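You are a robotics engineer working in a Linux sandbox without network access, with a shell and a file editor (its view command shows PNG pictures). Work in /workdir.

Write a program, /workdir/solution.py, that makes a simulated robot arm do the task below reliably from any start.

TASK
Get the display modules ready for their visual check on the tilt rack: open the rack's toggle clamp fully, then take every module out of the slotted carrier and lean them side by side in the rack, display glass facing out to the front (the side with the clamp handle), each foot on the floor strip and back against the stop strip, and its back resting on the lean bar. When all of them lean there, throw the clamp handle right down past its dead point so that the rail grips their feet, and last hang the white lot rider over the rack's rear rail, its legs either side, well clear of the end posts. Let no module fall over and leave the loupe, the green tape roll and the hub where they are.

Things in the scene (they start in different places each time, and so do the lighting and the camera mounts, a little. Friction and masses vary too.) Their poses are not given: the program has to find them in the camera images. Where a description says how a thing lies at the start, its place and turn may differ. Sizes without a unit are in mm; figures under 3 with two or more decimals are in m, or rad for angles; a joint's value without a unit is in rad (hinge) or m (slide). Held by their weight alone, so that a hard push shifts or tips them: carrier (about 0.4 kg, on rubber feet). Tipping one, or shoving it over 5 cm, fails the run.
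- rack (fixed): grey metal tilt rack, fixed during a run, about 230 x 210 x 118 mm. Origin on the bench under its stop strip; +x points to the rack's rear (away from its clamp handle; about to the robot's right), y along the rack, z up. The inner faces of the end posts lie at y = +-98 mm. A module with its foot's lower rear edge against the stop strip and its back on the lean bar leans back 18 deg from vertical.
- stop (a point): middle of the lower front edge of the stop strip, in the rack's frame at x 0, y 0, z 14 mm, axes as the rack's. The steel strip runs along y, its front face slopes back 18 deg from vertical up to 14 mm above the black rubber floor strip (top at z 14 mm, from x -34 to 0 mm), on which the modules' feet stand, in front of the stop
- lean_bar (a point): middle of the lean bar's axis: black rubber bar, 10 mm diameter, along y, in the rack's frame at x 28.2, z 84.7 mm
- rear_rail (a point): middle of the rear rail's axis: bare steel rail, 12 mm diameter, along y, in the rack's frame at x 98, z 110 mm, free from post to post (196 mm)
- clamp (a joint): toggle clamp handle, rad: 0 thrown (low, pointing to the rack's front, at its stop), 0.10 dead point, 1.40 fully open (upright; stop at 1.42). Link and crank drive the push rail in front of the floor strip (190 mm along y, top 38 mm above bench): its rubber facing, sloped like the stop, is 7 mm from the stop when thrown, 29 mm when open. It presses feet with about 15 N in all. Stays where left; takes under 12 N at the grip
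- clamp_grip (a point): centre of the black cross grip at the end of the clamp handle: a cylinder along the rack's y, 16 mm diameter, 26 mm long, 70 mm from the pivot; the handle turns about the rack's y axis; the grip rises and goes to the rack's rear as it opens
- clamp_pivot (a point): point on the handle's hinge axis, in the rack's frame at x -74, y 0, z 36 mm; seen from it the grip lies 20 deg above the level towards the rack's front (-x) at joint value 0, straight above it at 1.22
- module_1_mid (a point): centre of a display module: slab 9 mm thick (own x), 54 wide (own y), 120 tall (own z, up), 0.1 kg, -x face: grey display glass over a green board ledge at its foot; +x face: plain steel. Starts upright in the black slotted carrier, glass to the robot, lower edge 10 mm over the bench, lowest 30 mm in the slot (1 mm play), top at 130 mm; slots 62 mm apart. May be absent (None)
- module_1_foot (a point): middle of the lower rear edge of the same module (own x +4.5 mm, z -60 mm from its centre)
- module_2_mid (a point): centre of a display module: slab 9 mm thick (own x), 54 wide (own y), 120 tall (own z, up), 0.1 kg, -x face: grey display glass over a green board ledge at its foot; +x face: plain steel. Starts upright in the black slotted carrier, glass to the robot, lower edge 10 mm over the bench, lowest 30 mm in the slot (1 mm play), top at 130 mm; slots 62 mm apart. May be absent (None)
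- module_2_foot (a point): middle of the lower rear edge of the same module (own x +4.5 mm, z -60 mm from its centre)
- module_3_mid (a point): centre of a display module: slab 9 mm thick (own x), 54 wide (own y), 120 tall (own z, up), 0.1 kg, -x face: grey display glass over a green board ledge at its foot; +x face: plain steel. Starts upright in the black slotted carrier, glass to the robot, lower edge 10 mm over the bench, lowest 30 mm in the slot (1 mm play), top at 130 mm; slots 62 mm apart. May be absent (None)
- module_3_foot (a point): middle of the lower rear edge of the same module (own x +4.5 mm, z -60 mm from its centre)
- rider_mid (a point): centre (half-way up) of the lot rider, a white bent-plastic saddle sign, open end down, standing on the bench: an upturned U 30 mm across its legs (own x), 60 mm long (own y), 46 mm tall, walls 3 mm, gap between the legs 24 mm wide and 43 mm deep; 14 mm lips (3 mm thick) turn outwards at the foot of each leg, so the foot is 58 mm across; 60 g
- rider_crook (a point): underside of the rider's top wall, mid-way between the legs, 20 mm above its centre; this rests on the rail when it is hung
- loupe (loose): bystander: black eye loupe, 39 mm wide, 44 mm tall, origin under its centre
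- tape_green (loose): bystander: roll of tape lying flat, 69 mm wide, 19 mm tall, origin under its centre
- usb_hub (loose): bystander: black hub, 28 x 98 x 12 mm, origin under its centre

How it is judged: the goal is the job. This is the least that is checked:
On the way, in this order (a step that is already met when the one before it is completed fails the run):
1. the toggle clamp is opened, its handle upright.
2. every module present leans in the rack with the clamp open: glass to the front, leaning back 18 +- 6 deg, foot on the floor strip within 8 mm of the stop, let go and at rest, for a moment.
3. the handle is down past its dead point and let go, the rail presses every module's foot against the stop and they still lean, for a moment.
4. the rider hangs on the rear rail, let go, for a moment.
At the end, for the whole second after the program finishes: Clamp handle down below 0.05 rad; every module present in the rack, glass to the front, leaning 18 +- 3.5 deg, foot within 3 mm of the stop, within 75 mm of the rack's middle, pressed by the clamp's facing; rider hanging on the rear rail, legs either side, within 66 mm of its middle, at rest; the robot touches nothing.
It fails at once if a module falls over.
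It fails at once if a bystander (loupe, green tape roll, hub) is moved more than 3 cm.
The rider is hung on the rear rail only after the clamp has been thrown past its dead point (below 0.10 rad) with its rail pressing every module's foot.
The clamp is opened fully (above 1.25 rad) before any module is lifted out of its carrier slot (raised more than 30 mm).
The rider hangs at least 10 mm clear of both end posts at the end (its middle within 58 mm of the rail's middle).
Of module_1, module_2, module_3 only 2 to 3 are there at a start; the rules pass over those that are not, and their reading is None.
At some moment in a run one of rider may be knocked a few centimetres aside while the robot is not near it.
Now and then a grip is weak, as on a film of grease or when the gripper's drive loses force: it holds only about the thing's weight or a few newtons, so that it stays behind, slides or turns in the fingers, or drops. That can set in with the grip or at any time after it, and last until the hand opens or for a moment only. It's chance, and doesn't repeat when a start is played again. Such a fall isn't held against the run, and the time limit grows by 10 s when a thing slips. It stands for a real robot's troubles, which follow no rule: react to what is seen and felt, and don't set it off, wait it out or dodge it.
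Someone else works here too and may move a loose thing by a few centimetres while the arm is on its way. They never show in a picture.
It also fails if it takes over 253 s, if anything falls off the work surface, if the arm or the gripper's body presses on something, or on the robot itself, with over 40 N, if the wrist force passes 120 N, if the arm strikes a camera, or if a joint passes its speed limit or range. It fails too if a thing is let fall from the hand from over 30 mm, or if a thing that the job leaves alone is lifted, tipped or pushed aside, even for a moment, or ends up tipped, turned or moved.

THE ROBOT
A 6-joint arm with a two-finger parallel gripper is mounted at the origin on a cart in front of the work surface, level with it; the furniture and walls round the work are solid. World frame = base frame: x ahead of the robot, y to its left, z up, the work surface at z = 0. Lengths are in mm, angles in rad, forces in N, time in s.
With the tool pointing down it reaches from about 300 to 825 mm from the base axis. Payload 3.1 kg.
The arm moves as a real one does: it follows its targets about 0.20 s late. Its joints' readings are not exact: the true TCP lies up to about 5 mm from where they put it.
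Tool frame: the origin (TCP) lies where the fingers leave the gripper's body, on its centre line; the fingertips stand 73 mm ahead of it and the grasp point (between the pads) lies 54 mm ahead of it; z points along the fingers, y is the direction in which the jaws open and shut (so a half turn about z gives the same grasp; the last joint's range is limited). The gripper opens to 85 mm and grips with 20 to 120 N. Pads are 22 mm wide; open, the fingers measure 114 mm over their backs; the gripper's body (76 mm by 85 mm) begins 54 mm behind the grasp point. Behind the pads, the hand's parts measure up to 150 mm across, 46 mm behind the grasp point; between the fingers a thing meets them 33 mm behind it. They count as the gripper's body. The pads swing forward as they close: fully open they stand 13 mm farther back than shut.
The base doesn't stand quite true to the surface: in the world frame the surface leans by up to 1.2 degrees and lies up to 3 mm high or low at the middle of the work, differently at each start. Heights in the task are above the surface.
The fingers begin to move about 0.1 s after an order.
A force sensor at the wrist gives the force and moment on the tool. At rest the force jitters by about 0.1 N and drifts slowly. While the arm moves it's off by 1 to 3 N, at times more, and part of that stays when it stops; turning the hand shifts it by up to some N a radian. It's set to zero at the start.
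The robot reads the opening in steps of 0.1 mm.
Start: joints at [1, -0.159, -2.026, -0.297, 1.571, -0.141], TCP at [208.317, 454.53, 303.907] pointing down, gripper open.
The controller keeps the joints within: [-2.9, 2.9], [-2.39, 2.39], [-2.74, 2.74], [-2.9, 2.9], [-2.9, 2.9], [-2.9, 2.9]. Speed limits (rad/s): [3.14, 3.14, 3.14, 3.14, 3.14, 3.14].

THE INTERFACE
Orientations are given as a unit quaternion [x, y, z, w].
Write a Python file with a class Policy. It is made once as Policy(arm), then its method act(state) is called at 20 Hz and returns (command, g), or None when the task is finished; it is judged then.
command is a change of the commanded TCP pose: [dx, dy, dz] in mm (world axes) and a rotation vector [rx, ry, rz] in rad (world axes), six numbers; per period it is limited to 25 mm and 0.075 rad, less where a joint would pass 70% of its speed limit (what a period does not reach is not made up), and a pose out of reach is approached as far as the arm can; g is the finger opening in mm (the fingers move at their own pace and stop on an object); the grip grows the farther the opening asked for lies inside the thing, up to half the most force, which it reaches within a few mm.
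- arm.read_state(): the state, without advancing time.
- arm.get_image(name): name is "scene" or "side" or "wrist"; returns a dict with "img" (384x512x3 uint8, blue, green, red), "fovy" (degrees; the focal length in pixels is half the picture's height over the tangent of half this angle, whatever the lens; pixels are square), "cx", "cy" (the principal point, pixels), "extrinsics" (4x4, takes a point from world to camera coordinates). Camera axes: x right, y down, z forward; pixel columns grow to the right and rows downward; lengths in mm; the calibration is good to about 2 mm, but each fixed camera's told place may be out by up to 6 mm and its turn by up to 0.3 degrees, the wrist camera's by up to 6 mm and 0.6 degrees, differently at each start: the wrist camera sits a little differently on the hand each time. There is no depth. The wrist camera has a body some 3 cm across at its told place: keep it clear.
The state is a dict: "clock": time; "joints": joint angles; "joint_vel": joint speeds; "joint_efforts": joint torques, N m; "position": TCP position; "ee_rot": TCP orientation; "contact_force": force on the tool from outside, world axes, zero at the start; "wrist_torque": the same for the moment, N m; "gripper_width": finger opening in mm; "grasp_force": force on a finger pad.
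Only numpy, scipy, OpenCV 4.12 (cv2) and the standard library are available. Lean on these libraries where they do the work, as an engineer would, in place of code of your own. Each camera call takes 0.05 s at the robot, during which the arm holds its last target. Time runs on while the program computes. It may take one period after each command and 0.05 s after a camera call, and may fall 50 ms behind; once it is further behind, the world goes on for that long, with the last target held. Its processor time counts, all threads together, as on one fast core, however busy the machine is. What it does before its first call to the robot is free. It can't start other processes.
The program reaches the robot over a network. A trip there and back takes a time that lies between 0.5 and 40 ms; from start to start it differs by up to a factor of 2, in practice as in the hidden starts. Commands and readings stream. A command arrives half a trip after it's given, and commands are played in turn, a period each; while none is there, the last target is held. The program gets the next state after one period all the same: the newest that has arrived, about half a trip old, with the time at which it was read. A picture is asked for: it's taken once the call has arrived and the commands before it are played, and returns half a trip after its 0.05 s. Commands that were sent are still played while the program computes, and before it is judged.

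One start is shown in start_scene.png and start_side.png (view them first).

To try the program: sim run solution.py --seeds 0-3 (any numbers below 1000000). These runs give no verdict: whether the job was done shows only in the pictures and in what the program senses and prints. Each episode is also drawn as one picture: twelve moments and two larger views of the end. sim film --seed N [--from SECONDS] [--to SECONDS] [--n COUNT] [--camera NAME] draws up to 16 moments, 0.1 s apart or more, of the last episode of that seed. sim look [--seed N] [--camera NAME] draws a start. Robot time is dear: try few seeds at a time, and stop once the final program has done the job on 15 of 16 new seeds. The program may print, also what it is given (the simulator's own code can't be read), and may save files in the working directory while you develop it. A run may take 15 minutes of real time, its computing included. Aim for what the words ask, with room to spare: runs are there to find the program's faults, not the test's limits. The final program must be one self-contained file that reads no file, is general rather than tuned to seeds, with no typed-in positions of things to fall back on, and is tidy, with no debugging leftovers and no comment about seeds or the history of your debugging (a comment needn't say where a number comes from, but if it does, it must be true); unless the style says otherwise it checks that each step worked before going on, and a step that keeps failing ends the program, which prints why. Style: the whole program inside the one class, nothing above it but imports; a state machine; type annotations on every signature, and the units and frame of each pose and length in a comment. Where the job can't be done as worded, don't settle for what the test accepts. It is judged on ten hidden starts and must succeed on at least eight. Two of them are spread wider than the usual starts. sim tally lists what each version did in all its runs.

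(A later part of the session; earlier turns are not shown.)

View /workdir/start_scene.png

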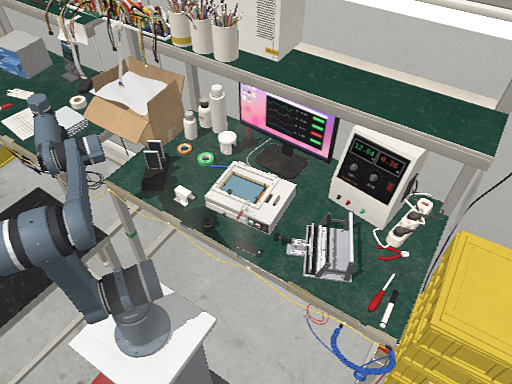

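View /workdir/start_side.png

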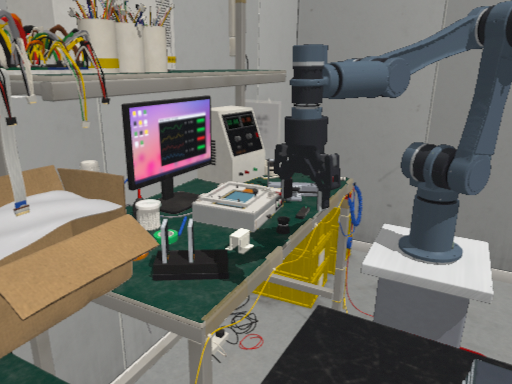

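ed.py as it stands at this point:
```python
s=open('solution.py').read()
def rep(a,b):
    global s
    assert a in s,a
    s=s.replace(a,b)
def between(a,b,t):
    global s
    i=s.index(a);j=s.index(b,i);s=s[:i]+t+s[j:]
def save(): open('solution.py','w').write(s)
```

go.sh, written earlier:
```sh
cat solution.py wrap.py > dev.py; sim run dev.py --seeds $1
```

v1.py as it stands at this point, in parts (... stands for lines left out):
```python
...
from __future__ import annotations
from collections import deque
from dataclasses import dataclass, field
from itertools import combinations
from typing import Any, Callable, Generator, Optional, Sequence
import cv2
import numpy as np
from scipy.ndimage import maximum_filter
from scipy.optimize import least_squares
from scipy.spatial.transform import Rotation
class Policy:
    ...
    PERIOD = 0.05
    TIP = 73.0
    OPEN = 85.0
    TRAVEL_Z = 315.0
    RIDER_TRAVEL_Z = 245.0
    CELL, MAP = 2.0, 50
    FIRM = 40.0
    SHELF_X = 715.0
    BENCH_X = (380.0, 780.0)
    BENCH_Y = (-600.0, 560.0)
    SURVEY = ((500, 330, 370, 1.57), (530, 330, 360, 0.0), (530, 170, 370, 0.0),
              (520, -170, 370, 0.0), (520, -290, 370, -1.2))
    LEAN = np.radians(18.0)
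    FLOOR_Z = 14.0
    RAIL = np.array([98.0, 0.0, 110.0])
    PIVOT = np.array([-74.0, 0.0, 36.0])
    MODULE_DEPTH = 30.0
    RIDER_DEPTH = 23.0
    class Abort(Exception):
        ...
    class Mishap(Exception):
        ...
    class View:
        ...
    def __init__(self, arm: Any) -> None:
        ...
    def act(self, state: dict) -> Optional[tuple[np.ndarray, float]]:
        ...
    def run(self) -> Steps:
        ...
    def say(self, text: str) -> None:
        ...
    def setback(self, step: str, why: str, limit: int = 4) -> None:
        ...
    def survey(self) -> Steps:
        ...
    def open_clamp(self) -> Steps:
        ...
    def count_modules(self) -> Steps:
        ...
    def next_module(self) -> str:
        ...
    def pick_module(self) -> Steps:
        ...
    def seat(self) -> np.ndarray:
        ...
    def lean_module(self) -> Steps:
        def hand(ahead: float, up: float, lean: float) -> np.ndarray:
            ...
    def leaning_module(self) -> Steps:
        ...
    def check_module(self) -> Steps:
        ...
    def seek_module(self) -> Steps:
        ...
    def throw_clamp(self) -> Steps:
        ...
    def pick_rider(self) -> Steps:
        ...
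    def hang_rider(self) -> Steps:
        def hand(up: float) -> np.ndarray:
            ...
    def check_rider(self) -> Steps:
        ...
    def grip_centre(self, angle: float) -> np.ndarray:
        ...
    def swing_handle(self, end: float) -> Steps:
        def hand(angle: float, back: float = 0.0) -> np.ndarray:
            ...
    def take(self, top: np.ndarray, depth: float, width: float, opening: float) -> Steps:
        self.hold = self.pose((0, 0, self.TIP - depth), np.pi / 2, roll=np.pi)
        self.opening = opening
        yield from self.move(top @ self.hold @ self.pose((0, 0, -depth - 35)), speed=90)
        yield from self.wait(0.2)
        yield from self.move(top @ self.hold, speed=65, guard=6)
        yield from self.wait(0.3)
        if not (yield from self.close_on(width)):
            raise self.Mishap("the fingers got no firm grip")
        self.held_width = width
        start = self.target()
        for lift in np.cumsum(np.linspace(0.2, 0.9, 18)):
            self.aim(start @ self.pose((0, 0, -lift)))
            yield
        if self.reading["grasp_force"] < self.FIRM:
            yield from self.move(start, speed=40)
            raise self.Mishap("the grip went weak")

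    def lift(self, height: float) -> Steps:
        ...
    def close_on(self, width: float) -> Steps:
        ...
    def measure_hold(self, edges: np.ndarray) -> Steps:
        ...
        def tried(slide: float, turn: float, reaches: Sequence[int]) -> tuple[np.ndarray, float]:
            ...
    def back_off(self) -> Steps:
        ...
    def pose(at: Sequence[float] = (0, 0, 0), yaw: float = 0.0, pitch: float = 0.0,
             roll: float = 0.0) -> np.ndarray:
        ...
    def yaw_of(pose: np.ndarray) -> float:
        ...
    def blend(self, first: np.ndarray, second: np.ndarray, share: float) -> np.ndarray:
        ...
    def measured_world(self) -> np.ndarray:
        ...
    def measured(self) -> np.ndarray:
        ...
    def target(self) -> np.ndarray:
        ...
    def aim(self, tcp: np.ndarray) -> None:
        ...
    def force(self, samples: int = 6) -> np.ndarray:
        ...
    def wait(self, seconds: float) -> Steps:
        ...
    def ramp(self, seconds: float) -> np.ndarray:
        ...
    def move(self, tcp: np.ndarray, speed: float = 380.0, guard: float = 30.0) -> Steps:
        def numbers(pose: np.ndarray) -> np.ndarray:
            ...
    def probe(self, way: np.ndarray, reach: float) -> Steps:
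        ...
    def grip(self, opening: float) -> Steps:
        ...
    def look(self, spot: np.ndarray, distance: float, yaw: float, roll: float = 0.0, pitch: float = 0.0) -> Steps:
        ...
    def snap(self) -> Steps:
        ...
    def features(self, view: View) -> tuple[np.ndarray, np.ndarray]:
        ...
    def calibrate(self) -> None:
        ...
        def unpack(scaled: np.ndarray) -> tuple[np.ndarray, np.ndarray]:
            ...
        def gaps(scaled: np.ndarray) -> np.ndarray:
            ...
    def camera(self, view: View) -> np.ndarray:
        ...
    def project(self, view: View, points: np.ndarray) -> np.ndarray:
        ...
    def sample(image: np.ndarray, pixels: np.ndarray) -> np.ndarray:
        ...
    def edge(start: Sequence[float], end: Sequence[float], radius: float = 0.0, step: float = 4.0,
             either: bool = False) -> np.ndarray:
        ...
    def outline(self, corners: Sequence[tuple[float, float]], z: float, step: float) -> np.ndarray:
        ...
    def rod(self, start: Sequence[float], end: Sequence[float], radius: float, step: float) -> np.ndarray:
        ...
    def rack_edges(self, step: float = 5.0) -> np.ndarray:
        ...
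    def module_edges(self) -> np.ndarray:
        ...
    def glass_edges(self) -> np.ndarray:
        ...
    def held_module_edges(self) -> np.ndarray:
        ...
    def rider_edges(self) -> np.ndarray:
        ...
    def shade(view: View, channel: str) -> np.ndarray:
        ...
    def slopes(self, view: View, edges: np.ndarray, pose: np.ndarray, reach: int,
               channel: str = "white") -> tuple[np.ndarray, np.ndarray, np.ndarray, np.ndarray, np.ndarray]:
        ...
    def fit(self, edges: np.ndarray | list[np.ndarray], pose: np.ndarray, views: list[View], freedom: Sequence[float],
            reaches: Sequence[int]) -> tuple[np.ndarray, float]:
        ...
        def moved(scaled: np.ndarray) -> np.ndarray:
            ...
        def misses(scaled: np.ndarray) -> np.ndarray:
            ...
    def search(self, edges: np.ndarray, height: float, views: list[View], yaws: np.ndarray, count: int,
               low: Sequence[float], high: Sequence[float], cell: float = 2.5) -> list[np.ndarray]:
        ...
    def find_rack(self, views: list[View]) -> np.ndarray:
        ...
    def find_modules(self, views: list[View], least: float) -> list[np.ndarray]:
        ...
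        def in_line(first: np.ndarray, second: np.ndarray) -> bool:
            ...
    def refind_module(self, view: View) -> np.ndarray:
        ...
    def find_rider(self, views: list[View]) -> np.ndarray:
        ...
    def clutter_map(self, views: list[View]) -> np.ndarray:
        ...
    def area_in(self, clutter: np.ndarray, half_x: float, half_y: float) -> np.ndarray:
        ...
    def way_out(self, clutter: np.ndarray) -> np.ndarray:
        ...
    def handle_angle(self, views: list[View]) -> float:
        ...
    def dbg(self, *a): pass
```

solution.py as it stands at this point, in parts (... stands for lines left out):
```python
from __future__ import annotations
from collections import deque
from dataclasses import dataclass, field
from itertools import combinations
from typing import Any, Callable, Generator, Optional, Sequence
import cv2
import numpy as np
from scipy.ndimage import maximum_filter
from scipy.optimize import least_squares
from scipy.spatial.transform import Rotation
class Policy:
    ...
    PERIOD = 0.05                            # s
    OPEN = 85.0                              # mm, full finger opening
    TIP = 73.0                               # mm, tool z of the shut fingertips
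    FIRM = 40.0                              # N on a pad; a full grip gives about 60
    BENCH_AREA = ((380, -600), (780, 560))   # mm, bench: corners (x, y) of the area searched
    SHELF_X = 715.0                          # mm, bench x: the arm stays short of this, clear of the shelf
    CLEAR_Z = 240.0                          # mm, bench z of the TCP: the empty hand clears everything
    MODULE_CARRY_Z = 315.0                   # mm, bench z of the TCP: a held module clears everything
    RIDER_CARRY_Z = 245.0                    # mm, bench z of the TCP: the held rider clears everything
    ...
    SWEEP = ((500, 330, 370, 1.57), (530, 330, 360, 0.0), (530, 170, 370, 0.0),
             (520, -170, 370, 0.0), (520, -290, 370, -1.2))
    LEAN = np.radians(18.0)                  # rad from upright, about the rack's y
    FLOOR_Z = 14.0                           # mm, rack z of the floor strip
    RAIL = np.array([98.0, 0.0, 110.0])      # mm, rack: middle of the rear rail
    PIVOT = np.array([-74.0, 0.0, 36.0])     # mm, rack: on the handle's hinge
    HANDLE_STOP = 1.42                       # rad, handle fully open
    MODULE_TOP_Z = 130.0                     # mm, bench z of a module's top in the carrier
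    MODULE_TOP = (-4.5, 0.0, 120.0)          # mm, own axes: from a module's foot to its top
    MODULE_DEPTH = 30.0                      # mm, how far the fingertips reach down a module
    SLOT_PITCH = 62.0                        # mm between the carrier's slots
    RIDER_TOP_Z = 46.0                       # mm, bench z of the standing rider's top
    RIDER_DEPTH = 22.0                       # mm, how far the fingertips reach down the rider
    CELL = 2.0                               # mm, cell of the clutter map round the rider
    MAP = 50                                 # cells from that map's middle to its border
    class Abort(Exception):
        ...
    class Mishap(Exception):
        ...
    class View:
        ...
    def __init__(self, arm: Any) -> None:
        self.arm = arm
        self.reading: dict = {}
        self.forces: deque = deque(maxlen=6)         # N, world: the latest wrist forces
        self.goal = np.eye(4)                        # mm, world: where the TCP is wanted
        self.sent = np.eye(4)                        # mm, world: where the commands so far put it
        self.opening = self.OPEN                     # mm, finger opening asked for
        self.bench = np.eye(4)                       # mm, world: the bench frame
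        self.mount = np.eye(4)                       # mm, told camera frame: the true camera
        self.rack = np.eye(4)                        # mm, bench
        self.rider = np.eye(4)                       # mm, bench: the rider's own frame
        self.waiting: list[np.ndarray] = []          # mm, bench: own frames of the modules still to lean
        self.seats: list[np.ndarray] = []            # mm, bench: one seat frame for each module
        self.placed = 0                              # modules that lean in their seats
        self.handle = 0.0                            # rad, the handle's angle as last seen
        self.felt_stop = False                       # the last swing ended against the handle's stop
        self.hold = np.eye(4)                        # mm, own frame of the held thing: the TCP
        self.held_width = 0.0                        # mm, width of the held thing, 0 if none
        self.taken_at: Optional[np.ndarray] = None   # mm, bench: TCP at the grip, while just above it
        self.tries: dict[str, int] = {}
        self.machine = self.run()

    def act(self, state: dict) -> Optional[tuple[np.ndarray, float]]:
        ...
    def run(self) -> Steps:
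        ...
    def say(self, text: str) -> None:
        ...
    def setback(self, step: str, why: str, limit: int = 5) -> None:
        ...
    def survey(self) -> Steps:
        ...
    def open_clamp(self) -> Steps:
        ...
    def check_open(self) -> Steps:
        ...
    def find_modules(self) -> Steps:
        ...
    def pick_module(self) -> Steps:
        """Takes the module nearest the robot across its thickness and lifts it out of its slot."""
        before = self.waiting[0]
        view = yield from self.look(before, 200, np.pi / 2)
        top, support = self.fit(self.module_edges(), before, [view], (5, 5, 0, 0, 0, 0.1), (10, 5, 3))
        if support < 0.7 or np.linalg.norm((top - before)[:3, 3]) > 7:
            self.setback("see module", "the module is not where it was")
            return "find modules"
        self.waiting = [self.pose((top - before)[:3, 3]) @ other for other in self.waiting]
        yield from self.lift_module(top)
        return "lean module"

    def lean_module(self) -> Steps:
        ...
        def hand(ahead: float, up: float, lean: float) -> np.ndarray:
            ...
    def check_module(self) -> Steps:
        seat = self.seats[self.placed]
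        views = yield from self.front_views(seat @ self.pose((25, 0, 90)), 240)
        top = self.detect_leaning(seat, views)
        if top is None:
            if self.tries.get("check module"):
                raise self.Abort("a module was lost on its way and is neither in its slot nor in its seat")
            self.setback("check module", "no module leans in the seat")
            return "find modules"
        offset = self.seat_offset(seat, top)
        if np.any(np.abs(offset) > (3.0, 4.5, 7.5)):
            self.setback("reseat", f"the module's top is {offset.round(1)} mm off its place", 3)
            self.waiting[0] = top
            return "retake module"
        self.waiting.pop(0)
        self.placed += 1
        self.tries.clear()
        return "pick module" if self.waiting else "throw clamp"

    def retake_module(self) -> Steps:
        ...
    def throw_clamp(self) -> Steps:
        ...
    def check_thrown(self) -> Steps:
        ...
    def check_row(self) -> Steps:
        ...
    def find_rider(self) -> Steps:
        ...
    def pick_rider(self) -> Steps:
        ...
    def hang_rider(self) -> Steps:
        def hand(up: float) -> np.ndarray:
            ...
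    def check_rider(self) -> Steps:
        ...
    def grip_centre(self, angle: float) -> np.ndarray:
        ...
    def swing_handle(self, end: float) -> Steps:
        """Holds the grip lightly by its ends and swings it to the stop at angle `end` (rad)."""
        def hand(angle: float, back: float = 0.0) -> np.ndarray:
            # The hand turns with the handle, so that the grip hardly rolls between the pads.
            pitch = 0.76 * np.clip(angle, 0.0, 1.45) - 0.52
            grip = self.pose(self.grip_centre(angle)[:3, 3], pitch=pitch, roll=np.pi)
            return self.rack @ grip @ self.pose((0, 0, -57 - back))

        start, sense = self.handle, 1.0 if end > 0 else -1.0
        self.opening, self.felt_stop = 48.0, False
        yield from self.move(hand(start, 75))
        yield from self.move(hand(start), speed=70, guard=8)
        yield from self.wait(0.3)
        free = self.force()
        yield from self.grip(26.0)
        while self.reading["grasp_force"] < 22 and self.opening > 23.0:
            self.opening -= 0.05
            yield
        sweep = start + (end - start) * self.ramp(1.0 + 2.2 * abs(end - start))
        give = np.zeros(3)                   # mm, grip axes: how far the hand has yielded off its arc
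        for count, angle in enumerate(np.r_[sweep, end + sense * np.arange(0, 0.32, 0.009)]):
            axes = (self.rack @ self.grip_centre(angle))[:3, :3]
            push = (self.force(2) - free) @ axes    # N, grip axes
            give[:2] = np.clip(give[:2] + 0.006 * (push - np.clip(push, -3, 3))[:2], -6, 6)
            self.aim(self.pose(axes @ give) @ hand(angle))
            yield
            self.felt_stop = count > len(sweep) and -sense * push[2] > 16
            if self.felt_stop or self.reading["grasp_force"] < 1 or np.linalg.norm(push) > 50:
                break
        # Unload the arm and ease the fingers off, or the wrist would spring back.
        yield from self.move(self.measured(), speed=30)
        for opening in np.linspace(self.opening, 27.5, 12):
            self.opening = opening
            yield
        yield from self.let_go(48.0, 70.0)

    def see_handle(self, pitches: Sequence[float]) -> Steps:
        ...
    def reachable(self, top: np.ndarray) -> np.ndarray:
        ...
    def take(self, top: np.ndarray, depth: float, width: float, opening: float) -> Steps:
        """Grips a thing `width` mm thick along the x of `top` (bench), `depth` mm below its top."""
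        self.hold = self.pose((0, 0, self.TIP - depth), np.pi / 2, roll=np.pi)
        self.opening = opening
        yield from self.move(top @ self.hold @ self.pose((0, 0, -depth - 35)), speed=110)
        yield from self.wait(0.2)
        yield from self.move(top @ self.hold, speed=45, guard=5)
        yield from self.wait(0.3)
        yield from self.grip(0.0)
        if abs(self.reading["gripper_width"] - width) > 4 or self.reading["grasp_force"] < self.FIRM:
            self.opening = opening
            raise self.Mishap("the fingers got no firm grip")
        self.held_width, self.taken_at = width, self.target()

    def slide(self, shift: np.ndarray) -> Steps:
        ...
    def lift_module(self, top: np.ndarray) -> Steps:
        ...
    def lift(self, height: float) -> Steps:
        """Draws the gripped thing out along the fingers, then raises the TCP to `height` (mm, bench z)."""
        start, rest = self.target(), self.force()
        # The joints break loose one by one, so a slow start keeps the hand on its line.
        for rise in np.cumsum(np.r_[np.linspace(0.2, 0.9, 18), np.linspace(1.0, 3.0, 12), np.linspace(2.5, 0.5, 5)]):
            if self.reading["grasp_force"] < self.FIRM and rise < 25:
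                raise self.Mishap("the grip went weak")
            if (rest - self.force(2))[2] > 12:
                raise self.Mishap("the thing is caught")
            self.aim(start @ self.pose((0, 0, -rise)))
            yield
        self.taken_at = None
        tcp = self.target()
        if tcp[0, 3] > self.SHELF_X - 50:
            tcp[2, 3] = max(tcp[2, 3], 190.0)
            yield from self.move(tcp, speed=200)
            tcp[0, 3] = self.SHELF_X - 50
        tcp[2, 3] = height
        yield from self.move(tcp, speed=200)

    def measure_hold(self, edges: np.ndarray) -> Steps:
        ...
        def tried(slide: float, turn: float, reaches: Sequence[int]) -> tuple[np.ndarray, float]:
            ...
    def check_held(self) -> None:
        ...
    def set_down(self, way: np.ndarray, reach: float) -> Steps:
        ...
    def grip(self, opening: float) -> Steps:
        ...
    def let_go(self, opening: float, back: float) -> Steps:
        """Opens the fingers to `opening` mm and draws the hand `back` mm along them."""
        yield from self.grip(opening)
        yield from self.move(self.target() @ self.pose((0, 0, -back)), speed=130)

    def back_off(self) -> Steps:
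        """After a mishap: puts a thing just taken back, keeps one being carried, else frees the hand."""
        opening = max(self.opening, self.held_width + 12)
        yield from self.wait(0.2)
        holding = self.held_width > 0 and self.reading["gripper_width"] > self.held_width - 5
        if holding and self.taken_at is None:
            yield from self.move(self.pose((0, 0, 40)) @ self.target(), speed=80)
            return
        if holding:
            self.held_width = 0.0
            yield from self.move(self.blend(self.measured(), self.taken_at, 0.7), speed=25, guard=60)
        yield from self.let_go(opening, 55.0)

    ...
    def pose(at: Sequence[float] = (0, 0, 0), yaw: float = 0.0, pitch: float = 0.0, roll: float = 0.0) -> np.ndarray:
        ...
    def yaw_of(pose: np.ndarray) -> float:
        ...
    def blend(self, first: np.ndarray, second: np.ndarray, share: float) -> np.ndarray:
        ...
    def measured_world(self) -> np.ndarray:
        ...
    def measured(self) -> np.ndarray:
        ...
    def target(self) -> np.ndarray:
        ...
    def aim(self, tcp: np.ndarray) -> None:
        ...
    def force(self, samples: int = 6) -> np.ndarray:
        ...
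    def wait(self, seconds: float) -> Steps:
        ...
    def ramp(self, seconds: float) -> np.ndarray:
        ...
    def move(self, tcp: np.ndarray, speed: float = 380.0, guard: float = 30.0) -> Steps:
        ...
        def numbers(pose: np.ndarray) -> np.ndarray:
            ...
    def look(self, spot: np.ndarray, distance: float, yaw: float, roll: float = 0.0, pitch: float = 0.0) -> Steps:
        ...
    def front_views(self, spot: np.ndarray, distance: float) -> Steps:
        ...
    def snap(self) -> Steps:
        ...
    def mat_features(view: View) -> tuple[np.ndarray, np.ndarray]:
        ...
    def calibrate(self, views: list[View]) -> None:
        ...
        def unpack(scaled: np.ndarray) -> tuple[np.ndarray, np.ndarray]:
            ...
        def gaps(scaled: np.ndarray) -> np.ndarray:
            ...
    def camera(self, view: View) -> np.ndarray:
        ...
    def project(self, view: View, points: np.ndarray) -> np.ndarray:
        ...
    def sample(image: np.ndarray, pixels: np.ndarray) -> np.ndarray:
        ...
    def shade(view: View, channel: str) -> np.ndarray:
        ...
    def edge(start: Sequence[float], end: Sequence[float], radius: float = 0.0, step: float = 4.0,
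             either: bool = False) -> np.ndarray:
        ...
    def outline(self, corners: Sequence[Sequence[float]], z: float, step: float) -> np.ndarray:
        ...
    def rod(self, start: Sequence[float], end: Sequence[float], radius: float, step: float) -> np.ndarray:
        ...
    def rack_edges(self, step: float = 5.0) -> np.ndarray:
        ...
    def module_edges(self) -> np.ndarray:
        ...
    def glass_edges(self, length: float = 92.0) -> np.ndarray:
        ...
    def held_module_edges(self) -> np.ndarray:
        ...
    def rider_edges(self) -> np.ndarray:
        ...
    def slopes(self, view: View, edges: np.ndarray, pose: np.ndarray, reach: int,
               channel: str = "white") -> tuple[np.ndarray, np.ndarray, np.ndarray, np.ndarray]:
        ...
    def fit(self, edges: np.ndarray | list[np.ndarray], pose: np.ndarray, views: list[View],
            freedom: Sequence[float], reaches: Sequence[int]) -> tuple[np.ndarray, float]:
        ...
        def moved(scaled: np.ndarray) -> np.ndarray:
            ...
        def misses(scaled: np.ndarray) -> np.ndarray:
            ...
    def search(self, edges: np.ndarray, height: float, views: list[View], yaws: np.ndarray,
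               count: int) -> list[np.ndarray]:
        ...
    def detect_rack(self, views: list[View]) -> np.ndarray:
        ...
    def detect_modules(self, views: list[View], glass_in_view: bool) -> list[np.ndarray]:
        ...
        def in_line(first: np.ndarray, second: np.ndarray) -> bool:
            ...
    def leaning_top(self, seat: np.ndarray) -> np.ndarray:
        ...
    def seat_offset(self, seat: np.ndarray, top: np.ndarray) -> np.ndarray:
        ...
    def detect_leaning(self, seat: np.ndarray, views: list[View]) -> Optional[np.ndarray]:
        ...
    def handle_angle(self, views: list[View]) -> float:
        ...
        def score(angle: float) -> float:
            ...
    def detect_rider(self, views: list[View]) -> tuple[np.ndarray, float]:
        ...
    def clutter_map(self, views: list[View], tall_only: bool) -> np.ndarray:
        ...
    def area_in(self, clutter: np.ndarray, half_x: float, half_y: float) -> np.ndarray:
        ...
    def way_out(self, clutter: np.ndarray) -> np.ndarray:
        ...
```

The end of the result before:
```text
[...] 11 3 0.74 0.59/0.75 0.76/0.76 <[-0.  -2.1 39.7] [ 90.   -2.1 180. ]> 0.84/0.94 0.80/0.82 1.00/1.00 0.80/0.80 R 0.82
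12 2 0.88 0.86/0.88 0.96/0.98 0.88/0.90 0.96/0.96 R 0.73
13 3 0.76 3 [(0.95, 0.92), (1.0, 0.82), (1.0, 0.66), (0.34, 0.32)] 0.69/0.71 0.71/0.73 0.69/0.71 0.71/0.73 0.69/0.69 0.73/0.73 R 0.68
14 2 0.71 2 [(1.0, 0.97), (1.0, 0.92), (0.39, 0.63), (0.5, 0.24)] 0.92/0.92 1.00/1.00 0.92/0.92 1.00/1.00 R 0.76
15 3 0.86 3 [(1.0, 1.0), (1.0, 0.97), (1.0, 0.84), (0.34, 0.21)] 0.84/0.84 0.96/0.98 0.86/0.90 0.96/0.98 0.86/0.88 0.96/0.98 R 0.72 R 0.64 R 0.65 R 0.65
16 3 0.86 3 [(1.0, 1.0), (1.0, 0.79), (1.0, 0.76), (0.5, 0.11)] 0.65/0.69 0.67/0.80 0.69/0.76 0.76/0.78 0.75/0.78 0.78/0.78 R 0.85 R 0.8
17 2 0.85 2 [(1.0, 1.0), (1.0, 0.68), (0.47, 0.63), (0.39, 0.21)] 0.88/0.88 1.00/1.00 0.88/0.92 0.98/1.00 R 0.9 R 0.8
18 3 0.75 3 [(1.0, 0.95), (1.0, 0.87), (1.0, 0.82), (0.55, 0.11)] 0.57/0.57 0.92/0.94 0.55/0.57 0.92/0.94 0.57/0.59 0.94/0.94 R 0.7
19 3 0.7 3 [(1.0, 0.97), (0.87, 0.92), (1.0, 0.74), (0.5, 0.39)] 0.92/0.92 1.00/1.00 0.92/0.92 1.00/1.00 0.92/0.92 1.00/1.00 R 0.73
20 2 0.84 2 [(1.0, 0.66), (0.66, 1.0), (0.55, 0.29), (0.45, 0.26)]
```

```bash
cd /workdir; python3 - <<'E'
from ed import *
between('''            if self.tries.get("check module"):''','''        offset = self.seat_offset''','''            self.setback("check module", "no module leans in the seat: it was lost or has fallen", 3)
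            return "check module"
''')
rep("seat @ self.pose((25, 0, 90)), 240)","seat @ self.pose((25, 0, 90)), 240 + 30 * self.tries.get(\"check module\", 0))")
rep('''        views = yield from self.front_views(seat @ self.pose((25, 0, 90)), 240 + 30 * self.tries.get("check module", 0))''','''        distance = 240 + 30 * self.tries.get("check module", 0)
        views = yield from self.front_views(seat @ self.pose((25, 0, 90)), distance)''')
rep("if support < 0.7 or np.linalg","if support < 0.62 or np.linalg")
rep("self.move(self.measured(), speed=30)","self.move(self.measured(), speed=30, guard=70)")
rep("self.pose((0, 0, -back)), speed=130)","self.pose((0, 0, -back)), speed=130, guard=70)")
rep("self.target(), speed=80)","self.target(), speed=80, guard=70)");rep("speed=25, guard=60","speed=25, guard=70")
rep("        start, rest = self.target(), self.force()\n        # The joints","        start = self.target()\n        # The joints")
rep("if (rest - self.force(2))[2] > 12:","if (self.free_force - self.force(2))[2] > 12:")
rep("        yield from self.grip(0.0)\n","        self.free_force = self.force(3)\n        yield from self.grip(0.0)\n")
rep("        self.tries: dict","        self.free_force = np.zeros(3)                # N, bench: wrist force just before that grip\n        self.tries: dict")
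save()
E
sh go.sh 13,16,20,21 > o.txt || cat o.txt; grep -v -e drawn -e 's\] pick module' -e 's\] lean module' -e 's\] check' o.txt
```

```text
seed 13: ran (168.87 s, 3.8 s of it while the program computed)
  peaks (forces smoothed over 0.04 s; joint_speed as a share of its limit): {'wrist_N': 36.33, 'joint_speed': 0.52}; upsets: ['rider was moved 32 mm at 37.0 s', 'rider knocked at 51.2 s']
  printed:
    log 23
    [   0.0 s] survey
         17.3 survey (<[ 5.245e+02 -3.505e+02 -2.000e-01] [-71.5   0.    0. ]> 0.88)
         17.3 handle 0.01 False
         17.3 rider (<[541.4 232.7  46. ] [35.2  0.   0. ]> 0.86)
    [  17.3 s] open clamp
         34.7 handle 1.43 True
    [  34.7 s] find modules
         40.1 pick_module (<[458.6 347.  130. ] [1.4 0.  0. ]> 1.00)
         56.0 down -13.35 [ 0.  0. 43.] 61.49
         59.2 leaning [ 0.4 -0.9 -1.8] 0.97
         62.6 pick_module (<[519.  348.2 130. ] [1.6 0.  0. ]> 1.00)
         WEAK 66.9 12.8
    [  68.4 s] the grip went weak; trying again
    [  68.4 s] find modules
         70.9 pick_module (<[518.4 347.9 130. ] [1.7 0.  0. ]> 1.00)
         WEAK 75.2 44.7
    [  76.7 s] the grip went weak; trying again
    [  76.7 s] find modules
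         79.2 pick_module (<[518.  348.1 130. ] [1.7 0.  0. ]> 1.00)
         95.0 down -14.03 [ 0.  0. 43.] 61.66
         98.2 leaning [ 0.1 -1.2 -1.8] 0.97
         101.7 pick_module (<[578.1 348.8 130. ] [1.8 0.  0. ]> 1.00)
         117.8 down -14.73 [ 0.  0. 43.] 61.45
         121.0 leaning [ 0.1 -1.2 -2.4] 1.00
    [ 121.0 s] throw clamp
         137.1 handle 0.02 True
         140.9 leaning [ 0.  -0.4 -0.1] 0.98
         140.9 leaning [ 0.3 -0.9 -1.7] 0.98
         140.9 leaning [ 0.3 -1.1 -0.6] 0.97
    [ 140.9 s] find rider
         143.9 rider (<[537.8 170.   46. ] [35.2  0.   0. ]> 0.67)
    [ 143.9 s] pick rider
         148.6 pick_rider (<[538.4 169.5  46. ] [-145.    0.    0.]> 0.77)
         148.6 pick_rider (<[538.4 169.5  46. ] [-145.2    0.     0. ]> 0.76)
         152.9 slide [ 6.218 19.009  0.   ]
    [ 156.9 s] hang rider
         164.2 down -12.82 [ 0.  0. 51.] 63.80
         167.5 hung <[ 98.    0.2 118.8] [0.3 0.  0.4]> 0.75
    [ 167.5 s] done
seed 16: ran (160.84 s, 3.71 s of it while the program computed)
  peaks (forces smoothed over 0.04 s; joint_speed as a share of its limit): {'wrist_N': 38.13, 'joint_speed': 0.49}; upsets: ['rider was moved 20 mm at 21.4 s']
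  printed:
    log 22
    [   0.0 s] survey
         17.2 survey (<[ 4.989e+02 -2.720e+02  3.000e-01] [-70.5   0.    0. ]> 0.78)
         17.2 handle 0.03 False
         17.2 rider (<[426.  125.6  46. ] [6.3 0.  0. ]> 0.86)
    [  17.2 s] open clamp
         35.4 handle 1.43 True
    [  35.4 s] find modules
         41.2 pick_module (<[461.8 350.3 130. ] [32.4  0.   0. ]> 1.00)
         56.6 down -13.51 [ 0.  0. 43.] 61.31
         59.8 leaning [-0.  -0.8  3. ] 0.89
         63.1 pick_module (<[512.5 382.7 130. ] [32.6  0.   0. ]> 1.00)
         78.7 down -13.85 [ 0.  0. 43.] 61.37
         81.9 leaning [-0.2 -0.8  2.8] 0.91
         85.4 pick_module (<[563.4 415.4 130. ] [32.7  0.   0. ]> 1.00)
         101.3 down -14.21 [ 0.  0. 43.] 61.35
         104.5 leaning [-0.1 -0.6  2.1] 0.95
    [ 104.5 s] throw clamp
         120.5 handle 0.01 True
         124.3 leaning [-0.1 -0.3  1.4] 0.99
         124.3 leaning [-0.1 -0.6  1.5] 0.99
         124.3 leaning [ 0.1 -0.5 -0.5] 0.88
    [ 124.3 s] find rider
         126.6 rider (<[444.  121.8  46. ] [5.9 0.  0. ]> 0.72)
    [ 126.6 s] pick rider
         130.8 pick_rider (<[444.  121.6  46. ] [6.2 0.  0. ]> 0.75)
         130.8 pick_rider (<[444.  121.7  46. ] [6.1 0.  0. ]> 0.70)
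    [ 130.8 s] no room for a finger: sliding the rider clear by its ends; trying again
         135.6 slide [-18.968   8.013   0.   ]
         WEAK 135.7 25.4
    [ 138.1 s] pick rider
         142.6 pick_rider (<[431.9 130.8  46. ] [6.4 0.  0. ]> 0.79)
         142.6 pick_rider (<[432.  130.8  46. ] [6.3 0.  0. ]> 0.70)
    [ 149.5 s] hang rider
         156.2 down -12.55 [ 0.  0. 51.] 63.61
         159.4 hung <[ 98.4  -0.2 118.9] [0.1 0.8 0.4]> 0.75
    [ 159.4 s] done
seed 20: ran (149.28 s, 3.04 s of it while the program computed)
  peaks (forces smoothed over 0.04 s; joint_speed as a share of its limit): {'wrist_N': 47.09, 'joint_speed': 0.49}; upsets: ['rider was moved 26 mm at 37.1 s']
  printed:
    log 21
    [   0.0 s] survey
         17.2 survey (<[ 505.5 -278.2   -0.7] [-68.5   0.    0. ]> 0.88)
         17.2 handle 0.03 False
         17.2 rider (<[427.7 200.7  46. ] [1.4 0.  0. ]> 0.83)
    [  17.2 s] open clamp
         35.2 handle 1.42 True
    [  35.2 s] find modules
         40.9 pick_module (<[521.7 371.4 130. ] [20.  0.  0.]> 1.00)
         56.4 down -12.78 [ 0.  0. 43.] 61.18
         59.5 leaning [-0.5 -2.   4. ] 0.80
         62.9 pick_module (<[578.1 391.8 130. ] [20.3  0.   0. ]> 1.00)
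         78.8 down -13.39 [ 0.  0. 43.] 61.21
         81.9 leaning [-0.5 -2.1  3.7] 0.84
    [  81.9 s] throw clamp
         97.5 handle 0.01 True
         101.2 leaning [-0.4 -1.3  3.1] 0.85
         101.2 leaning [-0.2 -1.6  2. ] 0.99
    [ 101.2 s] find rider
         103.8 rider (<[405.4 216.3  46. ] [1. 0. 0.]> 0.82)
    [ 103.8 s] pick rider
         107.8 pick_rider (<[404.9 216.2  46. ] [1.3 0.  0. ]> 0.79)
         107.8 pick_rider (<[404.8 216.2  46. ] [1.3 0.  0. ]> 0.83)
    [ 107.8 s] no room for a finger: sliding the rider clear by its ends; trying again
         112.6 slide [23.994  0.53   0.   ]
    [ 115.3 s] pick rider
         119.8 pick_rider (<[424.5 219.   46. ] [1.4 0.  0. ]> 0.79)
         119.8 pick_rider (<[424.5 219.   46. ] [1.3 0.  0. ]> 0.83)
    [ 119.8 s] no room for a finger: sliding the rider clear by its ends; trying again
         124.6 slide [5.998 0.143 0.   ]
    [ 126.4 s] pick rider
         130.9 pick_rider (<[427.5 219.8  46. ] [1.8 0.  0. ]> 0.80)
         130.9 pick_rider (<[427.5 219.8  46. ] [1.6 0.  0. ]> 0.82)
    [ 137.8 s] hang rider
         144.6 down -11.04 [ 0.  0. 51.] 63.73
         147.9 hung <[ 9.830e+01 -1.000e-01  1.184e+02] [-0.2 -0.2  0.4]> 0.68
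    [ 147.9 s] done
seed 21: ran (149.93 s, 3.9 s of it while the program computed)
  peaks (forces smoothed over 0.04 s; joint_speed as a share of its limit): {'wrist_N': 39.08, 'joint_speed': 0.49}; upsets: ['rider knocked at 32.6 s']
  printed:
    log 24
    [   0.0 s] survey
         17.5 survey (<[ 5.243e+02 -3.345e+02  2.000e-01] [-73.5   0.    0. ]> 0.82)
         17.5 handle 0.01 False
         17.5 rider (<[417.4  76.7  46. ] [154.5   0.    0. ]> 0.91)
    [  17.5 s] open clamp
         35.2 handle 1.43 True
    [  35.2 s] find modules
         40.6 pick_module (<[540.3 251.4 130. ] [-0.4  0.   0. ]> 1.00)
         56.1 down -14.53 [ 0.  0. 43.] 61.12
         59.4 leaning [-0.2 -1.   2.6] 0.86
         62.3 pick_module (<[599.8 250.3 130. ] [0.1 0.  0. ]> 1.00)
         78.1 down -15.29 [ 0.  0. 43.] 61.06
         81.4 leaning [-0.4 -0.9  2.5] 0.84
    [  81.4 s] throw clamp
         97.4 handle 0.01 True
         101.2 leaning [-0.1 -0.4  2.1] 0.83
         101.2 leaning [-0.1 -0.5  2.2] 0.95
    [ 101.2 s] find rider
         103.6 rider (<[382.7  38.4  46. ] [0.7 0.  0. ]> 0.83)
    [ 103.6 s] pick rider
         107.6 pick_rider (<[382.2  37.9  46. ] [0.6 0.  0. ]> 0.72)
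         107.6 pick_rider (<[382.2  37.9  46. ] [0.6 0.  0. ]> 0.62)
    [ 107.6 s] no room for a finger: sliding the rider clear by its ends; trying again
    [ 112.9 s] the hand met something on its way; trying again
    [ 112.9 s] find rider
         114.2 rider (<[382.8  38.5  46. ] [0.5 0.  0. ]> 0.57)
    [ 114.2 s] pick rider
         118.3 pick_rider (<[382.2  38.   46. ] [0.5 0.  0. ]> 0.73)
         118.3 pick_rider (<[382.2  38.   46. ] [0.7 0.  0. ]> 0.62)
    [ 118.3 s] no room for a finger: sliding the rider clear by its ends; trying again
    [ 123.6 s] the hand met something on its way; trying again
    [ 123.6 s] find rider
         124.8 rider (<[382.8  38.5  46. ] [0.4 0.  0. ]> 0.56)
    [ 124.8 s] pick rider
         129.0 pick_rider (<[382.2  38.   46. ] [0.6 0.  0. ]> 0.73)
         129.0 pick_rider (<[382.2  38.   46. ] [0.6 0.  0. ]> 0.62)
         133.3 slide [43.879 12.434  0.   ]
    [ 138.6 s] hang rider
         145.2 down -12.63 [ 0.  0. 51.] 63.57
         148.5 hung <[ 97.9   0.2 117.6] [-0.4 -0.5  0.6]> 0.81
    [ 148.5 s] done
4 run
```

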